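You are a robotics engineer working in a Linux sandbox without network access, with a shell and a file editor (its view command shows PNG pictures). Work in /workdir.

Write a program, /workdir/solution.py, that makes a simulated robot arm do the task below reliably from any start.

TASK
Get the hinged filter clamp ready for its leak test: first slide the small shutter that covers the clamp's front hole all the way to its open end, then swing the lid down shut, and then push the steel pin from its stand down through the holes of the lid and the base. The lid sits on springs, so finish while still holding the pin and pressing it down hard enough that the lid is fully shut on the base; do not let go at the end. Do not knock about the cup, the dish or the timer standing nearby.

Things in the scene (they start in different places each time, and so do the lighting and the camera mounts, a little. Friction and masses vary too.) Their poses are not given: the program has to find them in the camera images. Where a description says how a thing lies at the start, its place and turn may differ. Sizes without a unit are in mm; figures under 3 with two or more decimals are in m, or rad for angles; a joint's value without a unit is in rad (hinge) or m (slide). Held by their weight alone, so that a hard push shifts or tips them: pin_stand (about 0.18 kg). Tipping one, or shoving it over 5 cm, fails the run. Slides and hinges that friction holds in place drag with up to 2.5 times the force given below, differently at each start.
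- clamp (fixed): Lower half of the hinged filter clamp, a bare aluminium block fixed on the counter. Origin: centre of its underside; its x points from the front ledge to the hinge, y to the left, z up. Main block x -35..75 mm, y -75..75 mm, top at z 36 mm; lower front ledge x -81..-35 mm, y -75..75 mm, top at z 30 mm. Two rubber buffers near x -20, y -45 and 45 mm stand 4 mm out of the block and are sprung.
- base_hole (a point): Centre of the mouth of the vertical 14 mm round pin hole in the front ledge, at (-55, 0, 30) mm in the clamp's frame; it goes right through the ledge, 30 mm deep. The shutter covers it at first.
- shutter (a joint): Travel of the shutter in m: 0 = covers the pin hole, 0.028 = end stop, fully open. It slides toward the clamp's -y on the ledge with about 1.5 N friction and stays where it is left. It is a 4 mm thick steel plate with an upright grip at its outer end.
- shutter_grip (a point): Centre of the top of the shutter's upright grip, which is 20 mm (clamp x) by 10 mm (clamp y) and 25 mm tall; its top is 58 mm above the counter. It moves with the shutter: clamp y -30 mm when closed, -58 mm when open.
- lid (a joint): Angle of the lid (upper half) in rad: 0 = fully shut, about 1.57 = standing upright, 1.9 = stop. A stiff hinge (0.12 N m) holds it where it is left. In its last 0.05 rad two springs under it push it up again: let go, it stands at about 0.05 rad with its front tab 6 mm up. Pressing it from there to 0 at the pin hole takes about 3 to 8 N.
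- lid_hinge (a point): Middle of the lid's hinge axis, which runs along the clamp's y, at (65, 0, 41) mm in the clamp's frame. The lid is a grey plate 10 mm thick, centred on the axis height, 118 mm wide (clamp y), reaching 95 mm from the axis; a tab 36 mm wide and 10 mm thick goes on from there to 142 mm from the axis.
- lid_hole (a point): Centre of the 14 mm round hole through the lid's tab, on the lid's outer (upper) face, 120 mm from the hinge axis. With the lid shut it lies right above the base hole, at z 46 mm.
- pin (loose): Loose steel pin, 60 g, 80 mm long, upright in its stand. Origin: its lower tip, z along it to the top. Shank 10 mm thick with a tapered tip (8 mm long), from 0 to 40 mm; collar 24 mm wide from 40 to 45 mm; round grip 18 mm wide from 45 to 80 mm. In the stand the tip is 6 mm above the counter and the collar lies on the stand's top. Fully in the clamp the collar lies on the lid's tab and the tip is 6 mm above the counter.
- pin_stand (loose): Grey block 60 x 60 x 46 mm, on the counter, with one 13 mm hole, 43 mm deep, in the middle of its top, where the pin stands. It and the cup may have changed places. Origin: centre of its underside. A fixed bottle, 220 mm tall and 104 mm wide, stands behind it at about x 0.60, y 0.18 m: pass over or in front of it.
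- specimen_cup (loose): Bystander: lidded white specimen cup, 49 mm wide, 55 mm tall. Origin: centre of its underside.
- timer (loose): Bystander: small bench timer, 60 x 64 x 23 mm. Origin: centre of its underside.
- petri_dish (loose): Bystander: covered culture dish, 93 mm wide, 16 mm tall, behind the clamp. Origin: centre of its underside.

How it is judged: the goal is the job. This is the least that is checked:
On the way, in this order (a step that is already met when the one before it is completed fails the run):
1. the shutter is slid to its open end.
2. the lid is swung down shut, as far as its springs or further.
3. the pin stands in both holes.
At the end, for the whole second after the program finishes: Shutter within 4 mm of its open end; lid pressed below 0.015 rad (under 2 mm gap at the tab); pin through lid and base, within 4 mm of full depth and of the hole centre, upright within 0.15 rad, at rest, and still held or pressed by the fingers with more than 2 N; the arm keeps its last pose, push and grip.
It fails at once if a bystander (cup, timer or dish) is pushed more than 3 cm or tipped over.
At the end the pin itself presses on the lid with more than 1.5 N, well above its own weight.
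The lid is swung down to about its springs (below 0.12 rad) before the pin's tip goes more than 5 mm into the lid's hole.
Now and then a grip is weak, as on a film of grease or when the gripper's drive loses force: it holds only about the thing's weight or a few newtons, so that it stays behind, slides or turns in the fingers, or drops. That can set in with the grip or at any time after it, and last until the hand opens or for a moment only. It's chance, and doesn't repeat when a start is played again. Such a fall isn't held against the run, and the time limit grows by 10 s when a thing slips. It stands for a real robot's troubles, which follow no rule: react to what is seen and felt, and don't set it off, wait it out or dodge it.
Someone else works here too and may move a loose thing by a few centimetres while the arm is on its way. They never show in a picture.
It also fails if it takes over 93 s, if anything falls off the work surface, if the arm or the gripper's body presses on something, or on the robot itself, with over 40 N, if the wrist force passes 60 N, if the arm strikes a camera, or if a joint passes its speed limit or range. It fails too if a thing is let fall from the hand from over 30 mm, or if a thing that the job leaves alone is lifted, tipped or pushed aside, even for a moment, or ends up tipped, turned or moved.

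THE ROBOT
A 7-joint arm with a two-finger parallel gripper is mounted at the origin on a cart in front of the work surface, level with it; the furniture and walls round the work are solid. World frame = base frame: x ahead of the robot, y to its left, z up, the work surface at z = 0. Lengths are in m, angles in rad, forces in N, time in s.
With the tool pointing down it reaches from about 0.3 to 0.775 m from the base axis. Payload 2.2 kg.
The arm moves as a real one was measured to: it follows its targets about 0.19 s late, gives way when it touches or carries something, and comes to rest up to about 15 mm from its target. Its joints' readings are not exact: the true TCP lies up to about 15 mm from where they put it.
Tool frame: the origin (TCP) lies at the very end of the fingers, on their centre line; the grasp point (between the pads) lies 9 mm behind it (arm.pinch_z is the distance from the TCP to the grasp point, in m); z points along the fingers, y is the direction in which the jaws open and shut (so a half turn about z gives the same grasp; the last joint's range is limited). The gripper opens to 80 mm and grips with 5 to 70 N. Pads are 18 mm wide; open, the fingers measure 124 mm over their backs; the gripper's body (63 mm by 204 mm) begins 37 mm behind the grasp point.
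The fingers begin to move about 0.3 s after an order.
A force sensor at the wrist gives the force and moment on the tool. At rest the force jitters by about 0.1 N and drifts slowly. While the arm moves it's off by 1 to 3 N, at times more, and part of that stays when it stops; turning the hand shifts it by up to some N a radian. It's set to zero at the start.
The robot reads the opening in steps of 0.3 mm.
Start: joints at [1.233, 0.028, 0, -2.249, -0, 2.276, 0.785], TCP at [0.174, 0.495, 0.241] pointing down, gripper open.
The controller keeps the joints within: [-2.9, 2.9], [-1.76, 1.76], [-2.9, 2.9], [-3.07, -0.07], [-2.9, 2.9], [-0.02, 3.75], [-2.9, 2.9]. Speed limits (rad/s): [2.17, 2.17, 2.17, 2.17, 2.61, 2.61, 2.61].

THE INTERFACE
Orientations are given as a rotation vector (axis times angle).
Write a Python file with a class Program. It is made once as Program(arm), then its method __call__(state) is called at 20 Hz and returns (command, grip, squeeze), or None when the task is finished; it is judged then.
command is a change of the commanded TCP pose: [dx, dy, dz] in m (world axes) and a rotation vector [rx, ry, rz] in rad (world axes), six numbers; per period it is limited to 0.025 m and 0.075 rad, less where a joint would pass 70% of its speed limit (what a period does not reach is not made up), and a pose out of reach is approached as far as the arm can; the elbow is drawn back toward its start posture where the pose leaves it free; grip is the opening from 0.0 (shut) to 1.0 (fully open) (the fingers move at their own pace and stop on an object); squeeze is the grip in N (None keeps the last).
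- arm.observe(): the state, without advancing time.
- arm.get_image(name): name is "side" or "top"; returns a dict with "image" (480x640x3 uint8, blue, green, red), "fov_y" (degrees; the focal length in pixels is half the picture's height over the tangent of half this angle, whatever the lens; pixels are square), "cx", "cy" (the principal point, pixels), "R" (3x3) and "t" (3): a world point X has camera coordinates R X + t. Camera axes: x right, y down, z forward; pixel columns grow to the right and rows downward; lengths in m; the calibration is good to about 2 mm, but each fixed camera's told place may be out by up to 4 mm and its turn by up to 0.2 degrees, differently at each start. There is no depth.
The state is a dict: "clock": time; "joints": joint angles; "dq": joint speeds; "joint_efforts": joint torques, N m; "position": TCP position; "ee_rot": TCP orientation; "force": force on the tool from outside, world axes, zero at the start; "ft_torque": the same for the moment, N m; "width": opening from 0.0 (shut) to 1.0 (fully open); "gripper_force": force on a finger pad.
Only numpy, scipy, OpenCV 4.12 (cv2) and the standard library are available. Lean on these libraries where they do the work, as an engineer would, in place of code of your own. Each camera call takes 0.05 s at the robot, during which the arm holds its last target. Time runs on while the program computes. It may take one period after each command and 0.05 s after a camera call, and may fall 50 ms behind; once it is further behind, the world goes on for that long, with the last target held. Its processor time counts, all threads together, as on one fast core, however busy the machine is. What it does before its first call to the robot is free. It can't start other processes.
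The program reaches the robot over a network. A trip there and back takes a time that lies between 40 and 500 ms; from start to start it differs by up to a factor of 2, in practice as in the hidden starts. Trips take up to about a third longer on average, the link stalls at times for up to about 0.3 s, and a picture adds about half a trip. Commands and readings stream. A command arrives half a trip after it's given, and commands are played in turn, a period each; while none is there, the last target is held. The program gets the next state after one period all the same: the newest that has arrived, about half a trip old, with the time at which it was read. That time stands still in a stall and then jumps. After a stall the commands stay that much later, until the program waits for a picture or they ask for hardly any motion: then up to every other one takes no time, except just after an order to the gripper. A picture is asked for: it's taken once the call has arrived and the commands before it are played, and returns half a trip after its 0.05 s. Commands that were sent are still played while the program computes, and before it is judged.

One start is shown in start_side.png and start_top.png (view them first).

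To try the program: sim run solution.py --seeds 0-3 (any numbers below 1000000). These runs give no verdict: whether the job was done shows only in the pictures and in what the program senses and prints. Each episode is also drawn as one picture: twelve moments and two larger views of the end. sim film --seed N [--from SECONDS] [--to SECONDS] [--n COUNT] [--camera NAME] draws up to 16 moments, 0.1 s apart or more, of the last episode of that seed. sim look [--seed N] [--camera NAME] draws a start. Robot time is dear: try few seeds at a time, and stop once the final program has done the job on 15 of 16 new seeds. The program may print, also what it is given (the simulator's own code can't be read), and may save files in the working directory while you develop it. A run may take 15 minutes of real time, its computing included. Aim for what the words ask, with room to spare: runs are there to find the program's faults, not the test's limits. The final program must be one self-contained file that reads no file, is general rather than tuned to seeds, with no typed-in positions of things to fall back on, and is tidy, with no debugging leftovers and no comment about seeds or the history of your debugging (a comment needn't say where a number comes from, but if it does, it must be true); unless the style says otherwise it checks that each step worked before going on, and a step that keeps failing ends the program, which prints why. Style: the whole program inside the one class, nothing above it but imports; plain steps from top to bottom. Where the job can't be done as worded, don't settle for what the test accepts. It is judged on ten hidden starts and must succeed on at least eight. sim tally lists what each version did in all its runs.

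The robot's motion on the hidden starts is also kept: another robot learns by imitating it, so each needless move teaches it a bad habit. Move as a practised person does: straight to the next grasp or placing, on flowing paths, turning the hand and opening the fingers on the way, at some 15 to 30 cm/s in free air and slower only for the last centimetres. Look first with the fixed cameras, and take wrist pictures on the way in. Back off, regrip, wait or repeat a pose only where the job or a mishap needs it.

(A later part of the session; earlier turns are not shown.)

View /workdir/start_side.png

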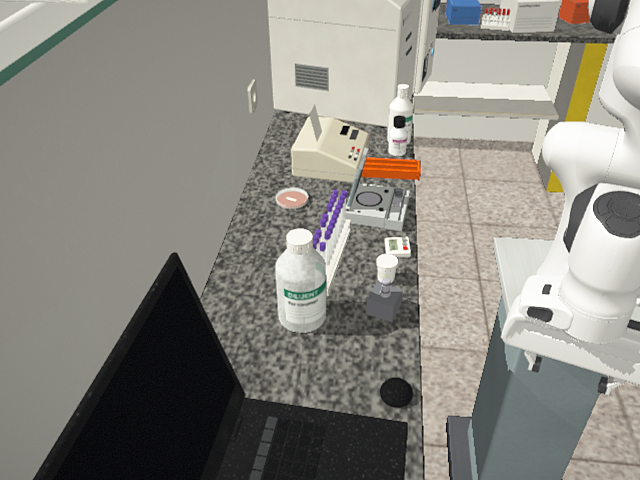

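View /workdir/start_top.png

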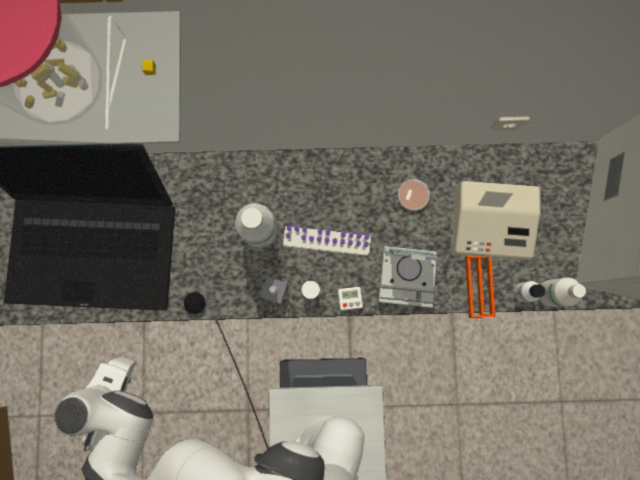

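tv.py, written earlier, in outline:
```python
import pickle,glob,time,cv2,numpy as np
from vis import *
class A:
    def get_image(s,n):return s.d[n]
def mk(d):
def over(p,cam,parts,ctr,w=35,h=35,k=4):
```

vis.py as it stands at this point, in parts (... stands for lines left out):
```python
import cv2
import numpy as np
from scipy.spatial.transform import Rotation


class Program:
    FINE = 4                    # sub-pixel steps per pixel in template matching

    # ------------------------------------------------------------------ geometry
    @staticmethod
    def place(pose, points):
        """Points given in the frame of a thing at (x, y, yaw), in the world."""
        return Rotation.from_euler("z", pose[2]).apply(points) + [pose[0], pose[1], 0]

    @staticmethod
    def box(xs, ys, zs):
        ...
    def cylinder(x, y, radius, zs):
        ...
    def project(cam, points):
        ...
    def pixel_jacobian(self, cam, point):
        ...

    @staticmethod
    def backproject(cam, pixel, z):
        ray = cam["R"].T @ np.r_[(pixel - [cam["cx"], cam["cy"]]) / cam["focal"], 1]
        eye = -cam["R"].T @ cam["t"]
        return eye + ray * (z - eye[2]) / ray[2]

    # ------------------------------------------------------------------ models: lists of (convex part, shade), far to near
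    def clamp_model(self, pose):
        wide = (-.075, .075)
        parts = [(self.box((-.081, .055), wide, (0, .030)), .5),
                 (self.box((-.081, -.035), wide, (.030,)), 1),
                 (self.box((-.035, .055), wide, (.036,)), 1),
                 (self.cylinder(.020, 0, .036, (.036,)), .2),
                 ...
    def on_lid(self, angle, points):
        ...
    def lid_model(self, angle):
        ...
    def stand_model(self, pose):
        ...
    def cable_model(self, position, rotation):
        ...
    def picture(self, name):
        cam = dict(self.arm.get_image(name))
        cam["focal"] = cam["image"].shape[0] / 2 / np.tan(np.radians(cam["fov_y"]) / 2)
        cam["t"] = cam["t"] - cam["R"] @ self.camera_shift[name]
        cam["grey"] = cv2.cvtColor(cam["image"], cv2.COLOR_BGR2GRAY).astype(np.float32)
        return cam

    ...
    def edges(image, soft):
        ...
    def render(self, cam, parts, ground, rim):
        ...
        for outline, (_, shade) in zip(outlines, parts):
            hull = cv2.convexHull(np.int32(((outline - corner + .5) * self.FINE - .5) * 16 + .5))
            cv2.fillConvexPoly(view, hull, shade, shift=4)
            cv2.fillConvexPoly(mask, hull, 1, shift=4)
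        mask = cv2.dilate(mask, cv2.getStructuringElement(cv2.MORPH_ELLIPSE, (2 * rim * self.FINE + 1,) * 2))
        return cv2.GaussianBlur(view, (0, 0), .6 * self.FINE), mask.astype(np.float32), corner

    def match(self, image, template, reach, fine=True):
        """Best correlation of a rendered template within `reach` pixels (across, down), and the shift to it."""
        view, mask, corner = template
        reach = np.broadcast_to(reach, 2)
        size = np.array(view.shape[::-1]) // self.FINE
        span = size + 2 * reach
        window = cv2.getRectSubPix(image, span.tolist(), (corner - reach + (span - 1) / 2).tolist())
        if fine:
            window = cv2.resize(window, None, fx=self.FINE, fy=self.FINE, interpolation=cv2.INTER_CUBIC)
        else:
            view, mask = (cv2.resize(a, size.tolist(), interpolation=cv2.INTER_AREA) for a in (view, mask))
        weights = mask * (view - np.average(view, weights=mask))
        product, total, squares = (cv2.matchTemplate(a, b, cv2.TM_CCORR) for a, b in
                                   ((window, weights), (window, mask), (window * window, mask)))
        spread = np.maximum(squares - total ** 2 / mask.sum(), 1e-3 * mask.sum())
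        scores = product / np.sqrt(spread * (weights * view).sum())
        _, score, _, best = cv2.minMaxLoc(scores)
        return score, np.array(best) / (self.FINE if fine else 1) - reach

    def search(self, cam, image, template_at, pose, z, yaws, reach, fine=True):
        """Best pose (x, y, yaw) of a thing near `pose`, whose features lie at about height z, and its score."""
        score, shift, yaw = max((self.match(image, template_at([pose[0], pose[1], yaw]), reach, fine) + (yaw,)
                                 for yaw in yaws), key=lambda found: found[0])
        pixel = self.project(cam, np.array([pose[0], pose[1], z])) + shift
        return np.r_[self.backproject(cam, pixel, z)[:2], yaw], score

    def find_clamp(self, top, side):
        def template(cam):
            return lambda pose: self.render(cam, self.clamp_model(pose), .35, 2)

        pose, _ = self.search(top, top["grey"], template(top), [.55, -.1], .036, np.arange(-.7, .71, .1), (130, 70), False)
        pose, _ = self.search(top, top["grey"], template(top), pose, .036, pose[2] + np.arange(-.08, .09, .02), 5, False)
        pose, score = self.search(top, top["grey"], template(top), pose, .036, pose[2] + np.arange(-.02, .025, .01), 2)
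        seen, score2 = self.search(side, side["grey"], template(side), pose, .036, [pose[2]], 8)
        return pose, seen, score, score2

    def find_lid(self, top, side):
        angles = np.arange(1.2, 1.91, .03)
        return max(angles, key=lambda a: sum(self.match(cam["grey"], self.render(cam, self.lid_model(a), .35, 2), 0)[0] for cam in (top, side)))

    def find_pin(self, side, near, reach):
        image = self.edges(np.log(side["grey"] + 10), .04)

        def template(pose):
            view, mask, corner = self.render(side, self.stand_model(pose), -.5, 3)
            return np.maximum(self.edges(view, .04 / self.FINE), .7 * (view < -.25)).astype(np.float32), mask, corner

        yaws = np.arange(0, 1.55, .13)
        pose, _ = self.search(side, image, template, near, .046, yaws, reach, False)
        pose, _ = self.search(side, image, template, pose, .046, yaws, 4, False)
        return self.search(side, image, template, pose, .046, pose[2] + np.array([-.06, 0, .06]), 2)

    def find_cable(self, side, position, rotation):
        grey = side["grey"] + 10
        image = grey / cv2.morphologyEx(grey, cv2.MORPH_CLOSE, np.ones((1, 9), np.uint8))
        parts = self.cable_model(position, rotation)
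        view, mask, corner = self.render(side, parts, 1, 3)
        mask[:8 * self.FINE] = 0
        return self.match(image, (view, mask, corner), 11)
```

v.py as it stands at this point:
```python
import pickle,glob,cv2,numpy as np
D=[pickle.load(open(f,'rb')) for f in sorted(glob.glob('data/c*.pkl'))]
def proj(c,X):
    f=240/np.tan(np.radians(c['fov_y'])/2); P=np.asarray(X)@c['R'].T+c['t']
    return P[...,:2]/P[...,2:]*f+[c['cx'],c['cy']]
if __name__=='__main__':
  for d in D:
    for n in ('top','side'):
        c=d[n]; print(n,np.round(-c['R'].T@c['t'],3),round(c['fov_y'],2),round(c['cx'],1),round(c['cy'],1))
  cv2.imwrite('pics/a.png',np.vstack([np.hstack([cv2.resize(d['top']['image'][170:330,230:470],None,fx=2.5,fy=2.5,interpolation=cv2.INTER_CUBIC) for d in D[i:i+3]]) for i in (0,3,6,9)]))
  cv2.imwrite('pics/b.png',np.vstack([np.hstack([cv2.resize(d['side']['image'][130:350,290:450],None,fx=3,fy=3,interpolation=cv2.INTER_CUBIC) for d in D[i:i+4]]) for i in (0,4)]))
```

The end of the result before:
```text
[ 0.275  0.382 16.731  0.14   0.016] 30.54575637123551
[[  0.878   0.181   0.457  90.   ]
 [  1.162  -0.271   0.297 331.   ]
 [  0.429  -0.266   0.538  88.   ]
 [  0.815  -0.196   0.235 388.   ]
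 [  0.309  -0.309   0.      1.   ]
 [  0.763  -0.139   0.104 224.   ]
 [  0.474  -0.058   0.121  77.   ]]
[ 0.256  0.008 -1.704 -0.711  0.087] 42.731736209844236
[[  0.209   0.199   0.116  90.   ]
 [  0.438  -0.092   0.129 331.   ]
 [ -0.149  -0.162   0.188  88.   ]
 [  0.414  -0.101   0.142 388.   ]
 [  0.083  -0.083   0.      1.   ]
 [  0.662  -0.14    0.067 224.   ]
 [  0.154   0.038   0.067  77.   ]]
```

```bash
cd /workdir; cat > head.py <<'E'
import cv2
import numpy as np
from scipy.spatial.transform import Rotation


class Program:
    """Opens the clamp's shutter, swings its lid shut and presses the pin home.

    Things are found by matching rendered models with the pictures. The arm's readings are tied
    to those positions by seeing the gripper's cable in the side camera and by the contacts that
    the job brings anyway: the shutter's end stop and the shut lid.
    """

    class Failed(Exception):
        """A step cannot be done; the text says why."""

    PERIOD = .05
    FAST = .25                          # m/s in free air
    TRIES = 3
    DOWN = Rotation.from_euler("x", np.pi)
    BOTTLE = (.60, .18, .052, .22)      # x, y, radius, height, as the task gives them
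    GRASP_HEIGHT = .050                 # fingertips over the pin's tip: just clear of the collar
    CARRY_HEIGHT = .135                 # TCP height at which the pin clears the stand and the cup
    FINE = 4                            # steps per pixel in template matching

    def __init__(self, arm):
        cv2.setNumThreads(1)
        self.arm = arm
        self.opening, self.squeeze = .08, 50.
        self.camera_shift = {"top": np.zeros(3), "side": np.zeros(3)}
        # Seen minus read TCP position (m) and the cable's row bias (pixels), with their covariance.
        self.offset = np.zeros(4)
        self.offset_cov = np.diag([.008, .007, .005, .8]) ** 2
        self.slide = np.zeros(7)        # way in which each joint last slid, -1 to 1
        self.trim = np.zeros(3)
        self.steps = self.job()

    def __call__(self, state):
        self.state = state
        try:
            return next(self.steps, None)
        except self.Failed as reason:
            print("Stopped:", reason)
            return None

    # ------------------------------------------------------------------ the job
    def job(self):
        self.goal = np.r_[self.state["position"], (self.rotation() * self.DOWN.inv()).as_rotvec()]
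        self.sent = (self.state["position"], self.rotation())
        self.posture = self.state["joints"]
        self.recent = [self.state]
        self.survey()
        yield from self.open_shutter()
        yield from self.close_lid()
        for _ in range(self.TRIES + 1):
            if (yield from self.pick_pin()) and (yield from self.insert_pin()):
                print("Done: the pin is home and pressing the lid shut.")
                return
        raise self.Failed("the pin could not be kept in the fingers")

    def survey(self):
        """Find the clamp, the lid, the pin and the tall tubes, and make the two cameras agree."""
        top, side = self.picture("top"), self.picture("side")
        from_top, from_side = self.find_clamp(top, side)
        self.clamp = (from_top + from_side) / 2
        for name, cam, seen in (("top", top, from_top), ("side", side, from_side)):
            self.camera_shift[name] = np.r_[(self.clamp - seen)[:2], 0]
            cam["t"] = cam["t"] - cam["R"] @ self.camera_shift[name]
        self.lid = self.find_lid(top, np.arange(1.2, 1.91, .04))
        self.stand, score = self.find_stand(side, [.47, .15], (70, 110))
        if score < .4:
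            raise self.Failed("the pin's stand is not to be seen")
        self.obstacles = np.vstack([self.BOTTLE, self.find_tubes(top)])
        self.hole = self.place(self.clamp, [-.055, 0, 0])
        self.hole_yaw = self.free_yaw(self.hole, self.clamp[2])

    def open_shutter(self):
        """Straddle the grip and draw it to the end stop with the inside of one finger."""
        yaw = self.clamp[2]
        opens = np.array([np.sin(yaw), -np.cos(yaw), 0])
        self.opening = .05

        def at(y, z):
            return self.place(self.clamp, [-.055, y, z])

        end = -.053 - self.opening / 2
        path = self.route(at(-.023, .125), yaw)
        for _ in range(self.TRIES):
            yield from self.move(path + [(at(-.033, .092), yaw, .15)])
            yield from self.settle()
            self.sight_hand(self.picture("side"))
            rest = self.state["force"]
            blocked = yield from self.move([(at(-.033, .065), yaw, .12), (at(-.033, .044), yaw, .08),
                                            (at(end + .002, .044), yaw, .07), (at(end - .03, .044), yaw, .04)],
                                           until=lambda: self.push(rest, -opens) > 8 or self.push(rest) > 12)
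            yield from self.settle()
            face = self.position() - opens * self.width() / 2
            miss = (at(-.053, 0) - face) @ opens
            self.note("shutter", blocked, miss, self.push(rest, -opens), self.push(rest), self.width())
            done = blocked and self.push(rest, -opens) > 7 and abs(miss) < .015 and face[2] < .056
            path = [(at(end + .008, .050), yaw, .12), (at(end + .012, .092), yaw, .15)]
            if done:
                self.fuse([*opens, 0], miss, .0005)
                self.leave = path[:1]
                return
        raise self.Failed("the shutter's end stop was not felt where it should be")

    def close_lid(self):
        """Reach over the lid with shut fingers, sweep it down and press until it lies on the base."""
        yaw = self.clamp[2]

        def at(angle):
            return self.place(self.clamp, self.on_lid(angle, [.108, 0, .005]) + [.009, 0, 0])

        path = self.leave + [(self.place(self.clamp, [-.050, -.060, .080]), yaw, .2)]
        for _ in range(self.TRIES):
            tip, touch = self.on_lid(self.lid, [[.142, 0, .005], [.108, 0, .005]])
            behind, over = max(tip[0], touch[0]) + .022, tip[2] + .025
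            path += [(self.place(self.clamp, [tip[0] - .045, -.015, over]), yaw, self.FAST, 0.),
                     (self.place(self.clamp, [behind, 0, over]), yaw, .2),
                     (self.place(self.clamp, [behind, 0, touch[2]]), yaw, .15)]
            for angle in np.linspace(min(self.lid, 1.57) - .1, .1, 12):
                path.append((at(angle), np.interp(angle, [.45, 1.1], [self.hole_yaw, yaw]), .14))
            path.append((at(0) - [0, 0, .03], self.hole_yaw, .045))
            rest = self.state["force"] - self.push(self.free_force, np.eye(3)) if False else np.zeros(3)
            blocked = yield from self.move(path, until=lambda: self.push(rest) > (10 if self.position()[2] < .07 else 25))
            yield from self.settle()
            miss = .046 - self.position()[2]
            self.note("lid", blocked, miss, self.push(rest))
            path = [(self.position() + [0, 0, .04], self.hole_yaw, .2)]
            if blocked and abs(miss) < .008:
                self.fuse([0, 0, 1, 0], miss, .0007)
                self.leave = path
                return
            yield from self.move(path + [(self.place(self.clamp, [-.13, 0, .21]), yaw, self.FAST)])
            self.lid, path = self.find_lid(self.picture("side"), np.arange(0, 1.91, .05)), []
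        raise self.Failed("the lid was not felt to come down on the base")

    def pick_pin(self):
        """Look at the pin once more from just behind it, then take it by its grip."""
        at_clamp = self.offset, self.offset_cov
        self.offset_cov = self.offset_cov + np.diag([.005, .004, .001, .3]) ** 2
        for _ in range(self.TRIES):
            yaw = self.free_yaw(self.stand, 0)
            hover = self.place([*self.stand[:2], yaw], [0, -.04, self.CARRY_HEIGHT])
            self.opening = .05
            yield from self.move(self.leave + self.route(hover + [0, 0, .01], yaw) + [(hover, yaw, .15)])
            self.leave = []
            yield from self.settle()
            side = self.picture("side")
            self.sight_hand(side)
            seen, score = self.find_stand(side, self.stand, 32)
            self.note("stand", seen, (seen - self.stand)[:2] * 1e3, score)
            moved = np.linalg.norm((seen - self.stand)[:2])
            self.stand = seen
            if moved < .02:
                break
        tip = np.r_[self.stand[:2], .006]
        rest = self.state["force"]
        blocked = yield from self.move([(tip + [0, 0, .105], yaw, .15), (tip + [0, 0, self.GRASP_HEIGHT], yaw, .08)],
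                                       until=lambda: self.push(rest) > 6)
        self.opening = 0
        yield from self.hold(1.)
        self.tip = self.rotation().inv().apply(tip - self.position())
        self.note("grasp", blocked, self.tip * 1e3, self.width(), self.state["force"] - rest, self.state["gripper_force"])
        self.tip[1] = 0
        self.leave = [(np.r_[self.goal[:2] + self.offset[:2], .112], yaw, .12)]
        self.leave += self.route(self.hole + [0, 0, self.CARRY_HEIGHT + .005], self.hole_yaw, self.CARRY_HEIGHT)
        yield from self.move(self.leave[:1], smooth=.2)
        self.leave = self.leave[1:]
        self.offset, self.offset_cov = at_clamp
        return True

    def insert_pin(self):
        yaw = self.hole_yaw
        hand = (Rotation.from_euler("z", yaw) * self.DOWN).apply(self.tip)

        def at(z):
            return self.hole + [0, 0, z] - hand

        yield from self.move(self.route(at(.09), yaw, self.CARRY_HEIGHT) + [(at(.072), yaw, .1)])
        yield from self.settle()
        old = self.offset.copy()
        self.offset_cov = self.offset_cov + np.diag([.001, .0005, .0003, .1]) ** 2
        self.sight_hand(self.picture("side"))
        self.note("hover", (self.offset - old) * 1e3, self.width())
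        rest = self.state["force"]
        blocked = yield from self.move([(at(.04), yaw, .04), (at(.012), yaw, .06), (at(-.03), yaw, .03)],
                                       until=lambda: self.push(rest) > 10)
        yield from self.settle()
        self.note("seat", blocked, (self.position() + self.rotation().apply(self.tip) - self.hole) * 1e3, self.state["force"] - rest, self.width())
        self.picture("side")
        return True

    def note(self, *a):
        print("%.1f" % self.state["clock"], *[np.round(x, 4) if not isinstance(x, str) else x for x in a])

    # ------------------------------------------------------------------ what the arm feels
    def position(self):
        return self.state["position"] + self.offset[:3]

    def rotation(self):
        return Rotation.from_rotvec(self.state["ee_rot"])

    def width(self):
        return self.state["width"] * .08

    def push(self, rest, direction=(0, 0, 1)):
        """Force on the tool along a direction, over what it read at rest."""
        return (self.state["force"] - rest) @ direction

    def fuse(self, rows, residual, sigma):
        """Kalman update of the offset from measurements that are linear in it."""
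        rows = np.atleast_2d(rows)
        spread = rows @ self.offset_cov @ rows.T + np.diag(np.atleast_1d(sigma) ** 2)
        gain = self.offset_cov @ rows.T @ np.linalg.inv(spread)
        self.offset = self.offset + gain @ np.atleast_1d(residual)
        self.offset_cov = self.offset_cov - gain @ rows @ self.offset_cov

    def sight_hand(self, side):
        """Correct the offset from where the side camera sees the cable on the gripper."""
        grey = side["grey"] + 10
        thin_dark = grey / cv2.morphologyEx(grey, cv2.MORPH_CLOSE, np.ones((1, 9), np.uint8))
        parts = self.cable_model(self.position(), self.rotation())
        view, mask, corner = self.render(side, parts, 1, 3)
        mask[:8 * self.FINE] = 0        # the wrist may hide the top of the plug
        score, shift = self.match(thin_dark, (view, mask, corner), 11)
        if score < .5:
            raise self.Failed("the gripper is not to be seen in the side camera")
        rows = np.c_[self.pixel_jacobian(side, parts[-1][0].mean(0)), [0, 1]]
        self.fuse(rows, shift - [0, self.offset[3]], [.25, .35])
        self.note("hand", score, shift, self.offset * [1e3, 1e3, 1e3, 1])

    # ------------------------------------------------------------------ motion
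    def clearance(self, points, yaw):
        """Least gap between the hand, at the given TCP positions, and the tall fixed things."""
        apart = self.obstacles[:, :2] - np.reshape(points, (-1, 1, 3))[..., :2]
        yaw = np.reshape(yaw, (-1, 1))
        across = apart[..., 0] * np.cos(yaw) + apart[..., 1] * np.sin(yaw)
        along = abs(apart[..., 1] * np.cos(yaw) - apart[..., 0] * np.sin(yaw))
        body = np.reshape(points, (-1, 1, 3))[..., 2] + .035 < self.obstacles[:, 3]
        length, radius = np.where(body, .085, .03), np.where(body, .033, .015)
        return (np.hypot(across, np.maximum(along - length, 0)) - radius - self.obstacles[:, 2]).min()

    def free_yaw(self, spot, preferred):
        """The turn of the hand nearest the preferred one that leaves it room low down over a spot."""
        yaws = np.arange(-.7, .71, .02)
        room = np.array([min(self.clearance([*spot[:2], .05], yaw), .02) for yaw in yaws])
        return yaws[np.argmax(room - .004 * abs(yaws - preferred))]

    def route(self, target, yaw, height=.12):
        """Waypoints through free air, bowed toward the robot or away from it no more than is needed."""
        start = self.goal[:3] + self.offset[:3]
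        start[2] = max(start[2], height)
        share = np.linspace(0, 1, 13)[1:]
        yaws = self.goal[5] + share * (yaw - self.goal[5])

        def bowed(bow):
            return start + np.outer(share, target - start) + np.outer(4 * share * (1 - share), [bow, 0, 0])

        def worth(bow):
            points = bowed(bow)
            from_base = np.hypot(points[:, 0], points[:, 1]).min() - .34
            return min(self.clearance(points[:-1], yaws[:-1]), from_base, .03) - .05 * abs(bow)

        return [(point, turn, self.FAST) for point, turn in zip(bowed(max(np.arange(-.16, .17, .01), key=worth)), yaws)]

    def move(self, path, until=None, smooth=.35):
        """Follow waypoints (position, yaw, speed[, new opening]) with rounded corners.

        Returns True if `until` cut the move short.
        """
        poses, times, orders = [self.goal], [0.], []
        for point, yaw, speed, *opening in path:
            poses.append(np.r_[point - self.offset[:3], 0, 0, yaw])
            change = poses[-1] - poses[-2]
            orders += [(times[-1], value) for value in opening]
            times.append(times[-1] + max(np.linalg.norm(change[:3]) / speed, np.linalg.norm(change[3:]), 1e-3))
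        clock = np.arange(self.PERIOD - smooth, times[-1] + smooth + self.PERIOD, self.PERIOD)
        window = np.hanning(round(smooth / self.PERIOD) + 3)[1:-1]
        track = np.array([np.convolve(np.interp(clock, times, column), window / window.sum(), "valid")
                          for column in np.transpose(poses)]).T
        for now, pose in zip(clock + smooth / 2, track):
            if until and until():
                return True
            while orders and orders[0][0] <= now:
                self.opening = orders.pop(0)[1]
            yield self.command(pose)
        return False

    def hold(self, seconds):
        for _ in range(round(seconds / self.PERIOD)):
            yield self.command(self.goal)

    def settle(self, speed=.012):
        """Hold the target until the arm has caught up with it."""
        for count in range(40):
            before, now = self.recent[0], self.recent[-1]
            elapsed = now["clock"] - before["clock"]
            if count >= 4 and np.linalg.norm(now["position"] - before["position"]) < speed * elapsed < .2 * speed:
                return
            yield self.command(self.goal)

    def command(self, pose):
        """One period's order for a pose, led by as much as the joints' friction holds the arm back."""
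        if self.state["clock"] > self.recent[-1]["clock"]:
            self.recent = self.recent[-2:] + [self.state]
        joints = self.state["joints"]
        at_tcp, at_flange = self.jacobians(joints)
        inverse = np.linalg.pinv(at_tcp)
        elbow = .018 * (np.eye(7) - inverse @ at_tcp) @ (self.posture - joints)
        self.slide = np.clip(self.slide + (inverse @ (pose - self.goal) + elbow) / .002, -1, 1)
        stiffness = np.diag([40, 30, 50, 25, 35, 25, 10]) + at_flange.T @ np.diag([400] * 3 + [15] * 3) @ at_flange
        friction = self.slide * [.85, 1.15, .6, .8, .4, .75, .4] - [0, .27, 0, .2, 0, .14, 0]
        lead = at_tcp @ np.linalg.solve(stiffness, friction)
        position = pose[:3] + lead[:3] + self.trim
        rotation = Rotation.from_rotvec(lead[3:]) * Rotation.from_rotvec(pose[3:]) * self.DOWN
        step = np.clip(position - self.sent[0], -.02, .02)
        turn = np.clip((rotation * self.sent[1].inv()).as_rotvec(), -.06, .06)
        self.goal, self.sent = pose, (self.sent[0] + step, Rotation.from_rotvec(turn) * self.sent[1])
        return np.r_[step, turn], self.opening / .08, self.squeeze

    @staticmethod
    def jacobians(joints):
        """The arm's Jacobians at the TCP and at the flange."""
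        links = [(0, .333, 0), (0, 0, -1), (0, .316, 1), (.0825, 0, 1), (-.0825, .384, -1), (0, 0, 1), (.088, 0, 1)]
        frame, origin, axes, origins = np.eye(3), np.zeros(3), [], []
        for (length, rise, twist), angle in zip(links, joints):
            origin = origin + frame[:, 0] * length
            frame = frame @ Rotation.from_euler("XZ", [twist * np.pi / 2, angle]).as_matrix()
            origin = origin + frame[:, 2] * rise
            axes.append(frame[:, 2])
            origins.append(origin)
        return [np.hstack([np.cross(axes, origin + frame[:, 2] * reach - origins), axes]).T for reach in (.219, .107)]

E
python3 - <<'E'
v=open('vis.py').read()
v=v[v.index('    # ------------------------------------------------------------------ geometry'):v.index('    def find_clamp')]
v=v.replace('''        cam["focal"] =''','''        self.state = self.arm.observe()
        cam["focal"] =''').replace(" models: lists of (convex part, shade), far to near"," models\n    # A model is a list of (points of a convex part, shade), drawn in turn.")
v+='''    def find_clamp(self, top, side):
        """The clamp's pose as the top camera sees it, and as the side camera does."""
        def from_above(pose):
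            return self.render(top, self.clamp_model(pose), .35, 2)

        def detail(image, scale=1):
            return image - cv2.GaussianBlur(image, (0, 0), 2 * scale)

        def from_aside(pose):
            view, mask, corner = self.render(side, self.clamp_model(pose), .35, 2)
            return detail(view, self.FINE), mask, corner

        pose = [.55, -.1, 0]
        for turns, reach in ((np.arange(-7, 8) * .1, (130, 70)), (np.arange(-4, 5) * .02, 5), (np.arange(-2, 3) * .008, 2)):
            pose, score = self.search(top, top["grey"], from_above, pose, .036, pose[2] + turns, reach)
        clear = cv2.erode(1 - self.purple(side), np.ones((7, 7), np.uint8))
        seen, agreement = self.search(side, detail(side["grey"]) * clear, from_aside, pose, .036, [pose[2]], 8)
        self.note("clamp", pose, (seen - pose) * 1e3, score, agreement)
        if score < .4 or agreement < .25:
            raise self.Failed("the clamp is not to be seen")
        return pose, seen

    def find_lid(self, cam, angles):
        return max(angles, key=lambda angle: self.match(cam["grey"], self.render(cam, self.lid_model(angle), .35, 2), 0)[0])

    def find_stand(self, side, near, reach):
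        """Pose of the stand, told from the speckled counter by its plain faces and sharp edges, and the score."""
        image = self.edges(np.log(side["grey"] + 10), .04)

        def template(pose):
            view, mask, corner = self.render(side, self.stand_model(pose), -.5, 3)
            return np.maximum(self.edges(view, .04 / self.FINE), np.float32(.7) * (view < -.25)), mask, corner

        yaws = np.arange(0, 1.55, .13)
        pose, _ = self.search(side, image, template, near, .046, yaws, reach)
        pose, _ = self.search(side, image, template, pose, .046, yaws, 10)
        return self.search(side, image, template, pose, .046, pose[2] + np.array([-.06, 0, .06]), 2)

    @staticmethod
    def purple(cam):
        blue, green, red = cv2.split(cam["image"].astype(int))
        return np.uint8((blue > 1.35 * green + 10) & (red > green + 5))

    def find_tubes(self, top):
        """The purple-capped tubes in their rack, as obstacles (x, y, radius, height)."""
        centres = cv2.connectedComponentsWithStats(self.purple(top))[3][1:]
        return np.reshape([[*self.backproject(top, centre, .13)[:2], .012, .13] for centre in centres], (-1, 4))
'''
v=v.replace("def match(self, image, template, reach, fine=True):","def match(self, image, template, reach):").replace("reach, fine=True):","reach):").replace("reach, fine) +","reach) +").replace("        reach = np.broadcast_to(reach, 2)\n","        reach = np.broadcast_to(reach, 2)\n        fine = reach.max() <= 11\n")
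v=v.replace("np.arange(-4, 5) * .02, 5)","np.arange(-4, 5) * .02, 12)").replace("yaws, 10)","yaws, 12)")
open('solution.py','w').write(open('head.py').read()+v)
E
rm head.py
cat > devtail.py <<'E'


import pickle, time
Base = Program
class Program(Base):
    def __init__(s, arm):
        super().__init__(arm); s.log=[]; s.pics=[]; s.notes=[]
    def picture(s, n):
        c = super().picture(n); s.pics.append(dict(name=n, cam={k:v for k,v in c.items() if k!='grey'}, st=s.state, offset=s.offset.copy(), stand=getattr(s,'stand',None))); return c
    def __call__(s, st):
        r = super().__call__(st)
        s.log.append(dict(st, goal=s.goal.copy(), sent=s.sent[0].copy(), offset=s.offset.copy(), opening=s.opening))
        if r is None:
            key='%d_%d'%(round(s.pics[0]['cam']['R'][0,0]*1e5), round(s.pics[0]['cam']['R'][0,2]*1e5)); print('key',key)
            pickle.dump(dict(log=s.log,pics=s.pics,clamp=s.clamp,obstacles=s.obstacles,hole=s.hole),open('data/r%s.pkl'%key,'wb'))
        return r
E
cat > go.sh <<'E'
cat solution.py devtail.py > dev.py; sim run dev.py --seeds $1 | grep -v drawn
E
cat > tv2.py <<'E'
import pickle,glob,time,cv2,numpy as np
from solution import *
from tv import over,sheet
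class A:
    def get_image(s,n):return s.d[n]
    def observe(s):return s.d['st']
def mk(d):
    a=A();a.d=d;p=Program(a);p.state=d['st'];return p
if __name__=='__main__':
  L=[]
  for f in sorted(glob.glob('data/c*.pkl')):
    d=pickle.load(open(f,'rb'));p=mk(d);t=time.time();p.survey();t=time.time()-t
    y=p.free_yaw(p.stand,0);p.goal=np.r_[p.hole[:2],.05,0,0,p.hole_yaw];r=p.route(p.place([*p.stand[:2],y],[0,-.04,.14]),y)
    print('     t %.2f lid %.2f'%(t,p.lid),p.stand,'n',len(p.obstacles),'yaws %.2f %.2f'%(p.hole_yaw,y),'clear %.3f %.3f %.3f'%(p.clearance([*p.hole[:2],.05],p.hole_yaw),p.clearance([*p.stand[:2],.05],y),p.clearance([a[0] for a in r],[a[1] for a in r])),r[5][0])
    L.append(over(p,p.picture('side'),p.clamp_model(p.clamp)[1:],[*p.clamp[:2],.03],38,25,4))
  sheet(L,6)
E
python3 tv2.py
```

View /workdir/pics/a.png

```text
0.0 clamp [ 0.524 -0.258 -0.296] [-5.103 12.06   0.   ] 0.8891 0.7346
     t 0.29 lid 1.48 [0.446 0.189 0.26 ] n 20 yaws -0.18 0.00 clear 0.021 0.069 0.041 [ 0.458 -0.044  0.13 ]
0.0 clamp [ 0.489 -0.218  0.272] [ 1.152 -8.346  0.   ] 0.9122 0.7527
     t 0.26 lid 1.60 [0.501 0.271 0.07 ] n 20 yaws 0.28 -0.08 clear 0.081 0.021 0.021 [ 0.437 -0.003  0.13 ]
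0.0 clamp [ 0.479 -0.245 -0.248] [ 2.087 12.382  0.   ] 0.8627 0.7329
     t 0.26 lid 1.68 [0.544 0.289 1.04 ] n 20 yaws -0.24 -0.56 clear 0.054 0.021 0.021 [0.385 0.015 0.13 ]
0.0 clamp [ 0.488 -0.252  0.06 ] [-1.771 -2.847  0.   ] 0.8701 0.7545
     t 0.25 lid 1.56 [0.455 0.108 1.23 ] n 20 yaws 0.06 0.00 clear 0.073 0.054 0.063 [ 0.443 -0.095  0.13 ]
0.0 clamp [ 0.561 -0.259 -0.252] [6.994 5.179 0.   ] 0.9145 0.5928
     t 0.27 lid 1.52 [0.523 0.347 1.43 ] n 20 yaws 0.28 0.00 clear 0.020 0.027 0.002 [0.388 0.032 0.13 ]
0.0 clamp [ 0.515 -0.232 -0.128] [2.006 0.141 0.   ] 0.8809 0.6743
     t 0.24 lid 1.64 [0.48  0.055 1.36 ] n 20 yaws -0.12 0.00 clear 0.022 0.022 0.037 [ 0.471 -0.105  0.13 ]
0.0 clamp [ 0.476 -0.259 -0.072] [-2.449  5.833  0.   ] 0.8721 0.7477
     t 0.25 lid 1.56 [0.437 0.039 0.06 ] n 20 yaws -0.08 0.00 clear 0.075 0.063 0.078 [ 0.428 -0.126  0.13 ]
0.0 clamp [ 0.474 -0.248 -0.168] [-2.634 -0.468  0.   ] 0.8824 0.7206
     t 0.26 lid 1.52 [0.489 0.178 1.43 ] n 20 yaws -0.16 0.00 clear 0.067 0.026 0.026 [ 0.454 -0.05   0.13 ]
0.0 clamp [ 0.475 -0.222  0.168] [ -0.132 -12.201   0.   ] 0.8831 0.7201
     t 0.25 lid 1.40 [0.48  0.114 1.36 ] n 20 yaws 0.16 0.00 clear 0.085 0.029 0.037 [ 0.45  -0.081  0.13 ]
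0.0 clamp [ 0.548 -0.246  0.168] [-2.282 14.211  0.   ] 0.8673 0.6749
     t 0.25 lid 1.68 [0.43  0.132 0.46 ] n 20 yaws 0.16 0.00 clear 0.037 0.084 0.043 [ 0.461 -0.078  0.13 ]
0.0 clamp [ 0.512 -0.255 -0.212] [0.097 6.455 0.   ] 0.9222 0.7568
     t 0.26 lid 1.48 [ 0.49   0.223 -0.06 ] n 20 yaws -0.22 0.00 clear 0.029 0.025 0.025 [ 0.464 -0.028  0.13 ]
0.0 clamp [ 0.509 -0.257 -0.28 ] [14.477 -1.314  0.   ] 0.806 0.6451
     t 0.27 lid 1.56 [0.427 0.05  0.72 ] n 20 yaws -0.26 0.00 clear 0.021 0.074 0.054 [ 0.445 -0.116  0.13 ]
0.0 clamp [ 0.455 -0.27   0.212] [ 6.273 -1.483  0.   ] 0.8894 0.7428
     t 0.27 lid 1.36 [0.469 0.096 0.2  ] n 20 yaws 0.22 0.00 clear 0.129 0.039 0.051 [ 0.436 -0.113  0.13 ]
0.0 clamp [ 0.471 -0.233 -0.2  ] [ 0.806 -2.289  0.   ] 0.8914 0.7072
     t 0.26 lid 1.68 [0.533 0.339 1.04 ] n 20 yaws -0.20 -0.10 clear 0.060 0.021 0.002 [0.383 0.038 0.13 ]
0.0 clamp [ 0.59  -0.251 -0.272] [-3.496  0.959  0.   ] 0.8969 0.5629
     t 0.27 lid 1.64 [ 0.415 -0.059  1.43 ] n 20 yaws -0.70 0.00 clear 0.021 0.073 0.032 [ 0.465 -0.167  0.13 ]
0.0 clamp [ 0.561 -0.241 -0.148] [-6.557 -1.903  0.   ] 0.8922 0.5381
     t 0.26 lid 1.68 [0.507 0.332 1.17 ] n 20 yaws 0.30 0.00 clear 0.020 0.030 0.012 [0.425 0.029 0.13 ]
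0.0 clamp [ 0.484 -0.246 -0.252] [-0.676 -0.079  0.   ] 0.8782 0.7664
     t 0.26 lid 1.40 [0.442 0.173 0.2  ] n 20 yaws -0.26 0.00 clear 0.046 0.073 0.069 [ 0.436 -0.05   0.13 ]
0.0 clamp [ 0.451 -0.239 -0.08 ] [  1.838 -10.605   0.   ] 0.8725 0.732
     t 0.24 lid 1.64 [0.399 0.184 0.45 ] n 20 yaws -0.08 0.00 clear 0.088 0.116 0.107 [ 0.398 -0.048  0.13 ]
0.0 clamp [ 0.525 -0.244 -0.092] [3.274 1.597 0.   ] 0.8563 0.7173
     t 0.24 lid 1.48 [ 0.472  0.23  -0.06 ] n 20 yaws -0.08 0.00 clear 0.021 0.043 0.036 [ 0.472 -0.024  0.13 ]
0.0 clamp [ 0.539 -0.234 -0.26 ] [ 3.62  -1.996  0.   ] 0.8842 0.7009
     t 0.25 lid 1.56 [0.457 0.    1.17 ] n 20 yaws 0.12 0.00 clear 0.021 0.040 0.039 [ 0.473 -0.13   0.13 ]
0.0 clamp [ 0.441 -0.257  0.012] [ 6.092 -0.505  0.   ] 0.8425 0.773
     t 0.24 lid 1.40 [0.476 0.088 0.78 ] n 20 yaws 0.02 0.00 clear 0.112 0.033 0.048 [ 0.432 -0.105  0.13 ]
0.0 clamp [ 0.532 -0.25  -0.24 ] [-8.82  -0.787  0.   ] 0.831 0.7125
     t 0.26 lid 1.52 [0.454 0.125 1.17 ] n 20 yaws -0.08 0.00 clear 0.021 0.056 0.038 [ 0.464 -0.076  0.13 ]
0.0 clamp [ 0.525 -0.242 -0.24 ] [0.315 3.78  0.   ] 0.8239 0.6441
     t 0.26 lid 1.36 [0.483 0.295 1.36 ] n 20 yaws -0.04 0.00 clear 0.021 0.036 0.032 [0.477 0.014 0.13 ]
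0.0 clamp [ 0.596 -0.249  0.1  ] [-0.981  2.351  0.   ] 0.898 0.5507
     t 0.23 lid 1.28 [ 0.469  0.087 -0.06 ] n 20 yaws 0.44 0.00 clear 0.021 0.036 0.033 [ 0.465 -0.103  0.13 ]
0.0 clamp [ 0.545 -0.254  0.008] [  5.889 -14.543   0.   ] 0.878 0.6706
     t 0.24 lid 1.60 [0.414 0.182 1.36 ] n 20 yaws 0.00 0.00 clear 0.026 0.101 0.034 [ 0.454 -0.06   0.13 ]
0.0 clamp [ 0.481 -0.256  0.124] [4.564 2.01  0.   ] 0.8822 0.7373
     t 0.24 lid 1.40 [0.451 0.056 0.85 ] n 20 yaws 0.12 0.00 clear 0.086 0.049 0.062 [ 0.44  -0.123  0.13 ]
0.0 clamp [ 0.46  -0.291 -0.072] [0.464 5.054 0.   ] 0.6496 0.6757
     t 0.25 lid 1.56 [0.422 0.144 0.39 ] n 20 yaws -0.08 0.00 clear 0.102 0.087 0.093 [ 0.413 -0.09   0.13 ]
0.0 clamp [ 0.522 -0.245 -0.1  ] [-8.381 10.858  0.   ] 0.8998 0.7175
     t 0.26 lid 1.56 [ 0.441  0.239 -0.06 ] n 20 yaws -0.10 0.00 clear 0.026 0.074 0.047 [ 0.452 -0.018  0.13 ]
```

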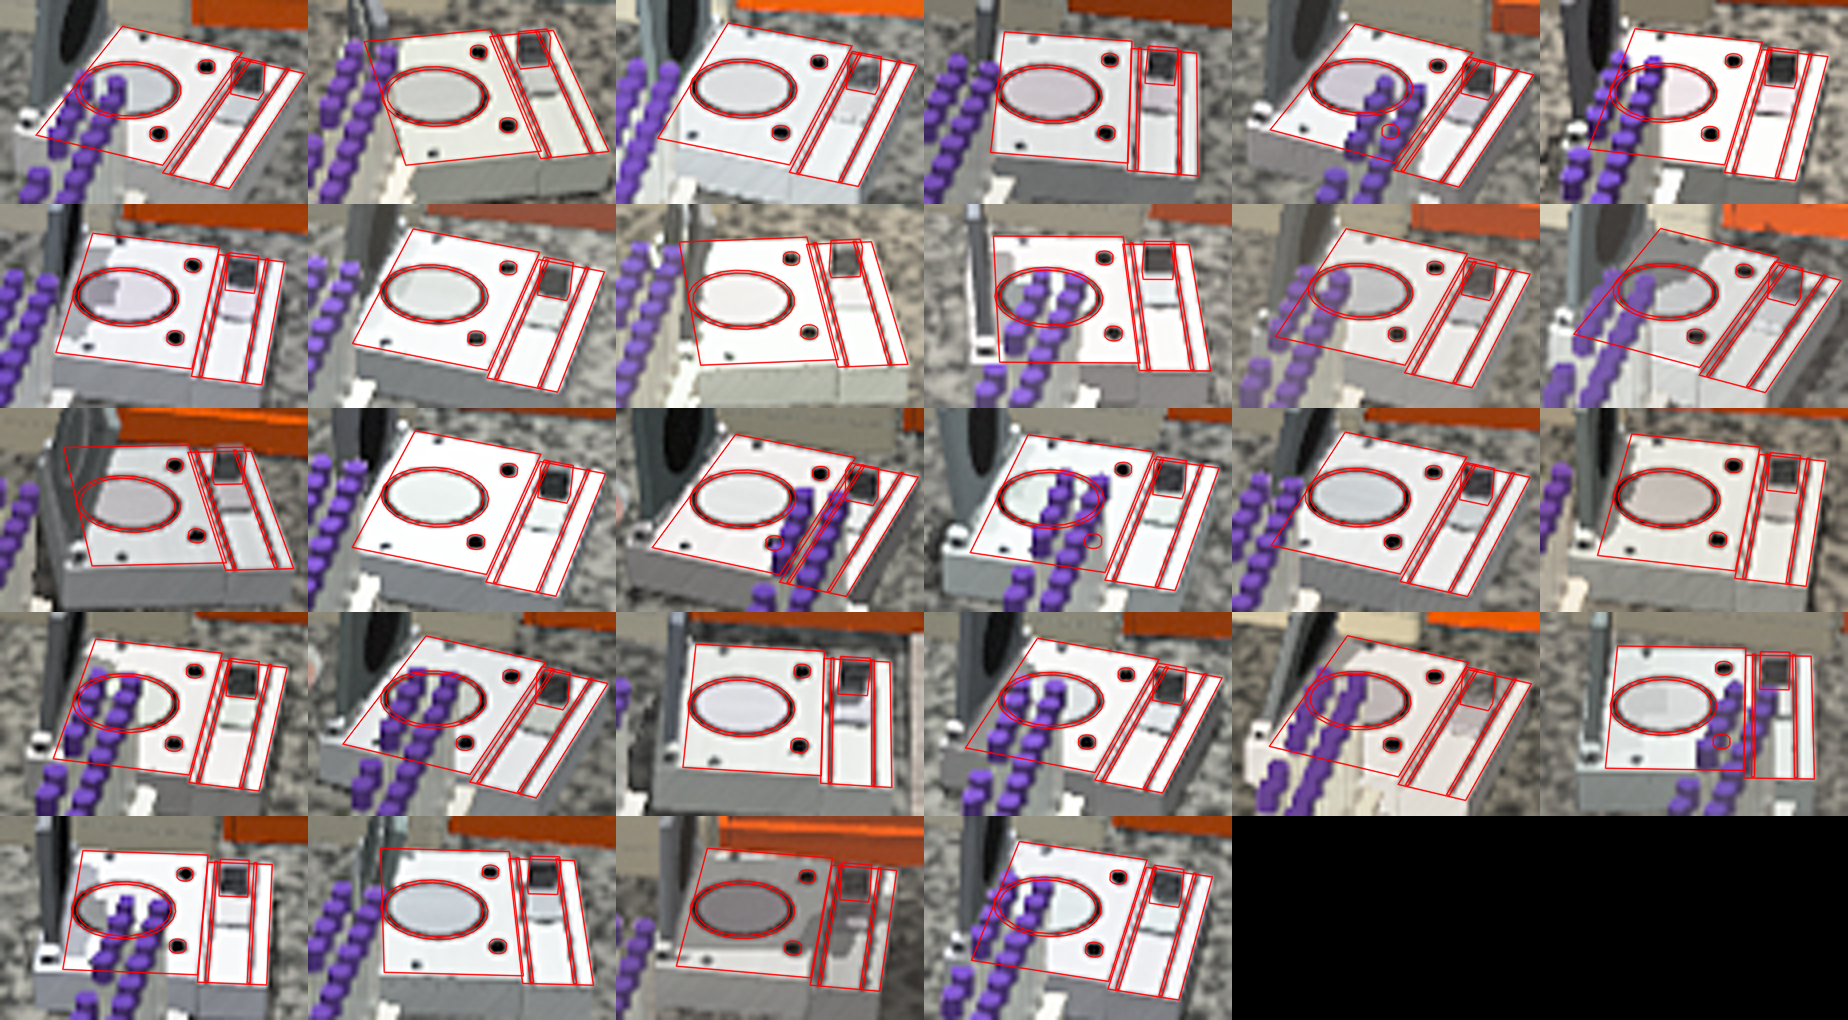

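```bash
cd /workdir; cat > ed.py <<'E'
import re
class Ed:
    def __init__(s,f='solution.py'): s.f=f; s.t=open(f).read()
    def r(s,a,b,n=1):
        assert s.t.count(a)>=1 and (n==0 or s.t.count(a)==n),(a,s.t.count(a)); s.t=s.t.replace(a,b)
    def fn(s,name,new):
        m=re.search(r'(    @staticmethod\n)?    def %s\(.*?\n(?=\n    (def |@|# ---)|\Z)'%name,s.t,re.S); s.t=s.t[:m.start()]+new.strip('\n')+'\n'+s.t[m.end():]
    def w(s): open(s.f,'w').write(s.t)
E
python3 - <<'E'
from ed import *
e=Ed()
e.fn('find_lid','''
    def find_lid(self, cams, angles):
        def score(angle):
            return sum(self.match(cam["grey"], self.render(cam, self.lid_model(angle), .35, 2), 0)[0] for cam in cams)

        return max(angles, key=score)
''')
e.r("self.find_lid(top, np.arange(1.2, 1.91, .04))","self.find_lid((top, side), np.arange(1.25, 1.91, .04))")
e.r('self.find_lid(self.picture("side"), np','self.find_lid((self.picture("top"), self.picture("side")), np')
e.fn('free_yaw','''
    def free_yaw(self, spot, preferred, room, run_up=0):
        """The hand's yaw nearest the preferred one that leaves it room low over a spot and on its way in."""
        def worth(yaw):
            line = self.place([*spot[:2], yaw], [[0, 0, .05], [0, -run_up, .13]])
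            return min(self.clearance(line, yaw), room) - .006 * abs(yaw - preferred)

        return max(np.arange(-.7, .71, .02), key=worth)
''')
e.r("self.free_yaw(self.hole, self.clamp[2])","self.free_yaw(self.hole, self.clamp[2], .013)")
e.r("self.free_yaw(self.stand, 0)","self.free_yaw(self.stand, 0, .022, .1)")
e.fn('route','''
    def route(self, target, yaw, height=.12):
        """Waypoints through free air, bowed round the obstacles and the robot's base no more than is needed."""
        start = self.goal[:3] + self.offset[:3]
        start[2] = max(start[2], height)
        share = np.linspace(0, 1, 13)[1:]
        yaws = self.goal[5] + share * (yaw - self.goal[5])
        early, late = 3 * share * (1 - share) ** 2, 3 * share ** 2 * (1 - share)

        def bowed(bows):
            return start + np.outer(share, target - start) + np.outer(bows[0] * early + bows[1] * late, [1, 0, 0])

        def worth(bows):
            points = bowed(bows)[:-1]
            from_base = np.hypot(points[:, 0], points[:, 1]).min() - .33
            return min(self.clearance(points, yaws[:-1]), from_base, .03) - .04 * np.hypot(*bows)

        best = max(itertools.product(np.arange(-8, 6) * .03, repeat=2), key=worth)
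        return [(point, turn, self.FAST) for point, turn in zip(bowed(best), yaws)]
''')
e.r("import cv2\n","import itertools\n\nimport cv2\n")
e.r('''            rest = self.state["force"] - self.push(self.free_force, np.eye(3)) if False else np.zeros(3)\n''','''            rest = self.rest\n''')
e.r('''            rest = self.state["force"]
            blocked = yield from self.move([(at(-.033''','''            rest = self.rest = self.state["force"]
            blocked = yield from self.move([(at(-.033''')
e.w()
E
sed -i 's/free_yaw(p.stand,0)/free_yaw(p.stand,0,.022,.1)/' tv2.py; python3 tv2.py | grep -v clamp; sh go.sh 0-3
```

```text
     t 0.35 lid 1.49 [0.446 0.189 0.26 ] n 20 yaws -0.30 0.00 clear 0.015 0.069 0.039 [ 0.458 -0.044  0.13 ]
     t 0.32 lid 1.61 [0.501 0.271 0.07 ] n 20 yaws 0.28 -0.10 clear 0.081 0.022 0.022 [ 0.456 -0.003  0.13 ]
     t 0.31 lid 1.69 [0.544 0.289 1.04 ] n 20 yaws -0.24 -0.60 clear 0.054 0.023 0.023 [0.407 0.016 0.13 ]
     t 0.31 lid 1.57 [0.455 0.108 1.23 ] n 20 yaws 0.06 0.00 clear 0.073 0.054 0.063 [ 0.443 -0.095  0.13 ]
     t 0.34 lid 1.53 [0.523 0.347 1.43 ] n 20 yaws -0.64 -0.20 clear 0.013 0.040 0.026 [0.435 0.033 0.13 ]
     t 0.35 lid 1.65 [0.48  0.055 1.36 ] n 20 yaws -0.12 0.00 clear 0.022 0.022 0.037 [ 0.471 -0.105  0.13 ]
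     t 0.36 lid 1.57 [0.437 0.039 0.06 ] n 20 yaws -0.08 0.00 clear 0.075 0.063 0.078 [ 0.428 -0.126  0.13 ]
     t 0.38 lid 1.53 [0.489 0.178 1.43 ] n 20 yaws -0.16 0.00 clear 0.067 0.026 0.026 [ 0.454 -0.05   0.13 ]
     t 0.37 lid 1.41 [0.48  0.114 1.36 ] n 20 yaws 0.16 0.00 clear 0.085 0.029 0.037 [ 0.45  -0.081  0.13 ]
     t 0.38 lid 1.69 [0.43  0.132 0.46 ] n 20 yaws 0.16 0.00 clear 0.037 0.084 0.043 [ 0.461 -0.078  0.13 ]
     t 0.39 lid 1.45 [ 0.49   0.223 -0.06 ] n 20 yaws -0.22 0.00 clear 0.029 0.025 0.025 [ 0.463 -0.028  0.13 ]
     t 0.40 lid 1.57 [0.427 0.05  0.72 ] n 20 yaws -0.28 0.00 clear 0.020 0.074 0.053 [ 0.445 -0.116  0.13 ]
     t 0.38 lid 1.33 [0.469 0.096 0.2  ] n 20 yaws 0.22 0.00 clear 0.129 0.039 0.051 [ 0.436 -0.113  0.13 ]
     t 0.37 lid 1.69 [0.533 0.339 1.04 ] n 20 yaws -0.20 -0.28 clear 0.060 0.034 0.024 [0.447 0.038 0.13 ]
     t 0.39 lid 1.65 [ 0.415 -0.059  1.43 ] n 20 yaws -0.62 0.00 clear 0.014 0.073 0.035 [ 0.464 -0.167  0.13 ]
     t 0.40 lid 1.69 [0.507 0.332 1.17 ] n 20 yaws 0.22 -0.10 clear 0.014 0.037 0.024 [0.458 0.029 0.13 ]
     t 0.40 lid 1.41 [0.442 0.173 0.2  ] n 20 yaws -0.26 0.00 clear 0.046 0.073 0.069 [ 0.436 -0.05   0.13 ]
     t 0.38 lid 1.65 [0.399 0.184 0.45 ] n 20 yaws -0.08 0.00 clear 0.088 0.116 0.107 [ 0.398 -0.048  0.13 ]
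     t 0.37 lid 1.49 [ 0.472  0.23  -0.06 ] n 20 yaws -0.10 0.00 clear 0.019 0.043 0.036 [ 0.472 -0.024  0.13 ]
     t 0.40 lid 1.53 [0.457 0.    1.17 ] n 20 yaws 0.02 0.00 clear 0.013 0.040 0.038 [ 0.473 -0.13   0.13 ]
     t 0.36 lid 1.57 [0.476 0.088 0.78 ] n 20 yaws 0.02 0.00 clear 0.112 0.033 0.048 [ 0.432 -0.105  0.13 ]
     t 0.38 lid 1.53 [0.454 0.125 1.17 ] n 20 yaws -0.22 0.00 clear 0.013 0.056 0.035 [ 0.464 -0.076  0.13 ]
     t 0.37 lid 1.37 [0.483 0.295 1.36 ] n 20 yaws -0.14 0.00 clear 0.013 0.036 0.032 [0.477 0.014 0.13 ]
     t 0.33 lid 1.49 [ 0.469  0.087 -0.06 ] n 20 yaws 0.32 0.00 clear 0.013 0.036 0.030 [ 0.471 -0.103  0.13 ]
     t 0.33 lid 1.61 [0.414 0.182 1.36 ] n 20 yaws 0.00 0.00 clear 0.026 0.101 0.034 [ 0.454 -0.06   0.13 ]
     t 0.34 lid 1.37 [0.451 0.056 0.85 ] n 20 yaws 0.12 0.00 clear 0.086 0.049 0.062 [ 0.44  -0.123  0.13 ]
     t 0.35 lid 1.57 [0.422 0.144 0.39 ] n 20 yaws -0.08 0.00 clear 0.102 0.087 0.093 [ 0.413 -0.09   0.13 ]
     t 0.36 lid 1.57 [ 0.441  0.239 -0.06 ] n 20 yaws -0.10 0.00 clear 0.026 0.074 0.047 [ 0.452 -0.018  0.13 ]
seed 0: stopped at 7.59 s: the program stopped with an error, or used up its computing time (7.59 s, 0.41 s of it while the program computed)
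  peaks (forces smoothed over 0.04 s; joint_speed as a share of its limit): {'wrist_N': 7.47, 'joint_speed': 0.24}
  printed:
    Traceback (most recent call last):
      File "/workdir/dev.py", line 533, in __call__
        r = super().__call__(st)
      File "/workdir/dev.py", line 43, in __call__
        return next(self.steps, None)
      File "/workdir/dev.py", line 55, in job
        yield from self.open_shutter()
      File "/workdir/dev.py", line 101, in open_shutter
        self.note("shutter", blocked, miss, self.push(rest, -opens), self.push(rest), self.width())
        ~~~~~~~~~^^^^^^^^^^^^^^^^^^^^^^^^^^^^^^^^^^^^^^^^^^^^^^^^^^^^^^^^^^^^^^^^^^^^^^^^^^^^^^^^^^
      File "/workdir/dev.py", line 198, in note
        print("%.1f" % self.state["clock"], *[np.round(x, 4) if not isinstance(x, str) else x for x in a])
                                              ~~~~~~~~^^^^^^
    numpy._core._exceptions._UFuncOutputCastingError: Cannot cast ufunc 'multiply' output from dtype('float64') to dtype('bool') with casting rule 'same_kind'
    0.3 clamp [ 0.5243 -0.258  -0.296 ] [-5.103  12.0597  0.    ] 0.8891 0.7346
    5.3 hand 0.9488 [-0.5  1.5] [ 0.9793  2.5691 -2.2564  0.1607]
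seed 1: stopped at 7.70 s: the program stopped with an error, or used up its computing time (7.7 s, 0.45 s of it while the program computed)
  peaks (forces smoothed over 0.04 s; joint_speed as a share of its limit): {'wrist_N': 12.15, 'joint_speed': 0.25}
  printed:
    Traceback (most recent call last):
      File "/workdir/dev.py", line 533, in __call__
        r = super().__call__(st)
      File "/workdir/dev.py", line 43, in __call__
        return next(self.steps, None)
      File "/workdir/dev.py", line 55, in job
        yield from self.open_shutter()
      File "/workdir/dev.py", line 101, in open_shutter
        self.note("shutter", blocked, miss, self.push(rest, -opens), self.push(rest), self.width())
        ~~~~~~~~~^^^^^^^^^^^^^^^^^^^^^^^^^^^^^^^^^^^^^^^^^^^^^^^^^^^^^^^^^^^^^^^^^^^^^^^^^^^^^^^^^^
      File "/workdir/dev.py", line 198, in note
        print("%.1f" % self.state["clock"], *[np.round(x, 4) if not isinstance(x, str) else x for x in a])
                                              ~~~~~~~~^^^^^^
    numpy._core._exceptions._UFuncOutputCastingError: Cannot cast ufunc 'multiply' output from dtype('float64') to dtype('bool') with casting rule 'same_kind'
    0.3 clamp [ 0.4887 -0.2178  0.272 ] [ 1.1524 -8.3462  0.    ] 0.9122 0.7527
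    5.3 hand 0.916 [0.75 1.25] [-1.9785  2.0715 -1.7913  0.1336]
seed 2: stopped at 7.58 s: the program stopped with an error, or used up its computing time (7.58 s, 0.41 s of it while the program computed)
  peaks (forces smoothed over 0.04 s; joint_speed as a share of its limit): {'wrist_N': 8.77, 'joint_speed': 0.23}
  printed:
    Traceback (most recent call last):
      File "/workdir/dev.py", line 533, in __call__
        r = super().__call__(st)
      File "/workdir/dev.py", line 43, in __call__
        return next(self.steps, None)
      File "/workdir/dev.py", line 55, in job
        yield from self.open_shutter()
      File "/workdir/dev.py", line 101, in open_shutter
        self.note("shutter", blocked, miss, self.push(rest, -opens), self.push(rest), self.width())
        ~~~~~~~~~^^^^^^^^^^^^^^^^^^^^^^^^^^^^^^^^^^^^^^^^^^^^^^^^^^^^^^^^^^^^^^^^^^^^^^^^^^^^^^^^^^
      File "/workdir/dev.py", line 198, in note
        print("%.1f" % self.state["clock"], *[np.round(x, 4) if not isinstance(x, str) else x for x in a])
                                              ~~~~~~~~^^^^^^
    numpy._core._exceptions._UFuncOutputCastingError: Cannot cast ufunc 'multiply' output from dtype('float64') to dtype('bool') with casting rule 'same_kind'
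    0.3 clamp [ 0.4792 -0.245  -0.248 ] [ 2.0873 12.3816  0.    ] 0.8627 0.7329
    5.1 hand 0.9268 [-1.75  2.  ] [ 3.9517  3.5152 -3.027   0.2116]
seed 3: stopped at 7.44 s: the program stopped with an error, or used up its computing time (7.44 s, 0.39 s of it while the program computed)
  peaks (forces smoothed over 0.04 s; joint_speed as a share of its limit): {'wrist_N': 9.87, 'joint_speed': 0.24}
  printed:
    Traceback (most recent call last):
      File "/workdir/dev.py", line 533, in __call__
        r = super().__call__(st)
      File "/workdir/dev.py", line 43, in __call__
        return next(self.steps, None)
      File "/workdir/dev.py", line 55, in job
        yield from self.open_shutter()
      File "/workdir/dev.py", line 101, in open_shutter
        self.note("shutter", blocked, miss, self.push(rest, -opens), self.push(rest), self.width())
        ~~~~~~~~~^^^^^^^^^^^^^^^^^^^^^^^^^^^^^^^^^^^^^^^^^^^^^^^^^^^^^^^^^^^^^^^^^^^^^^^^^^^^^^^^^^
      File "/workdir/dev.py", line 198, in note
        print("%.1f" % self.state["clock"], *[np.round(x, 4) if not isinstance(x, str) else x for x in a])
                                              ~~~~~~~~^^^^^^
    numpy._core._exceptions._UFuncOutputCastingError: Cannot cast ufunc 'multiply' output from dtype('float64') to dtype('bool') with casting rule 'same_kind'
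    0.3 clamp [ 0.4876 -0.2523  0.06  ] [-1.7709 -2.847   0.    ] 0.8701 0.7545
    5.3 hand 0.9712 [ 0. -1.] [ 0.2497 -1.67    1.487  -0.1074]
4 run
```

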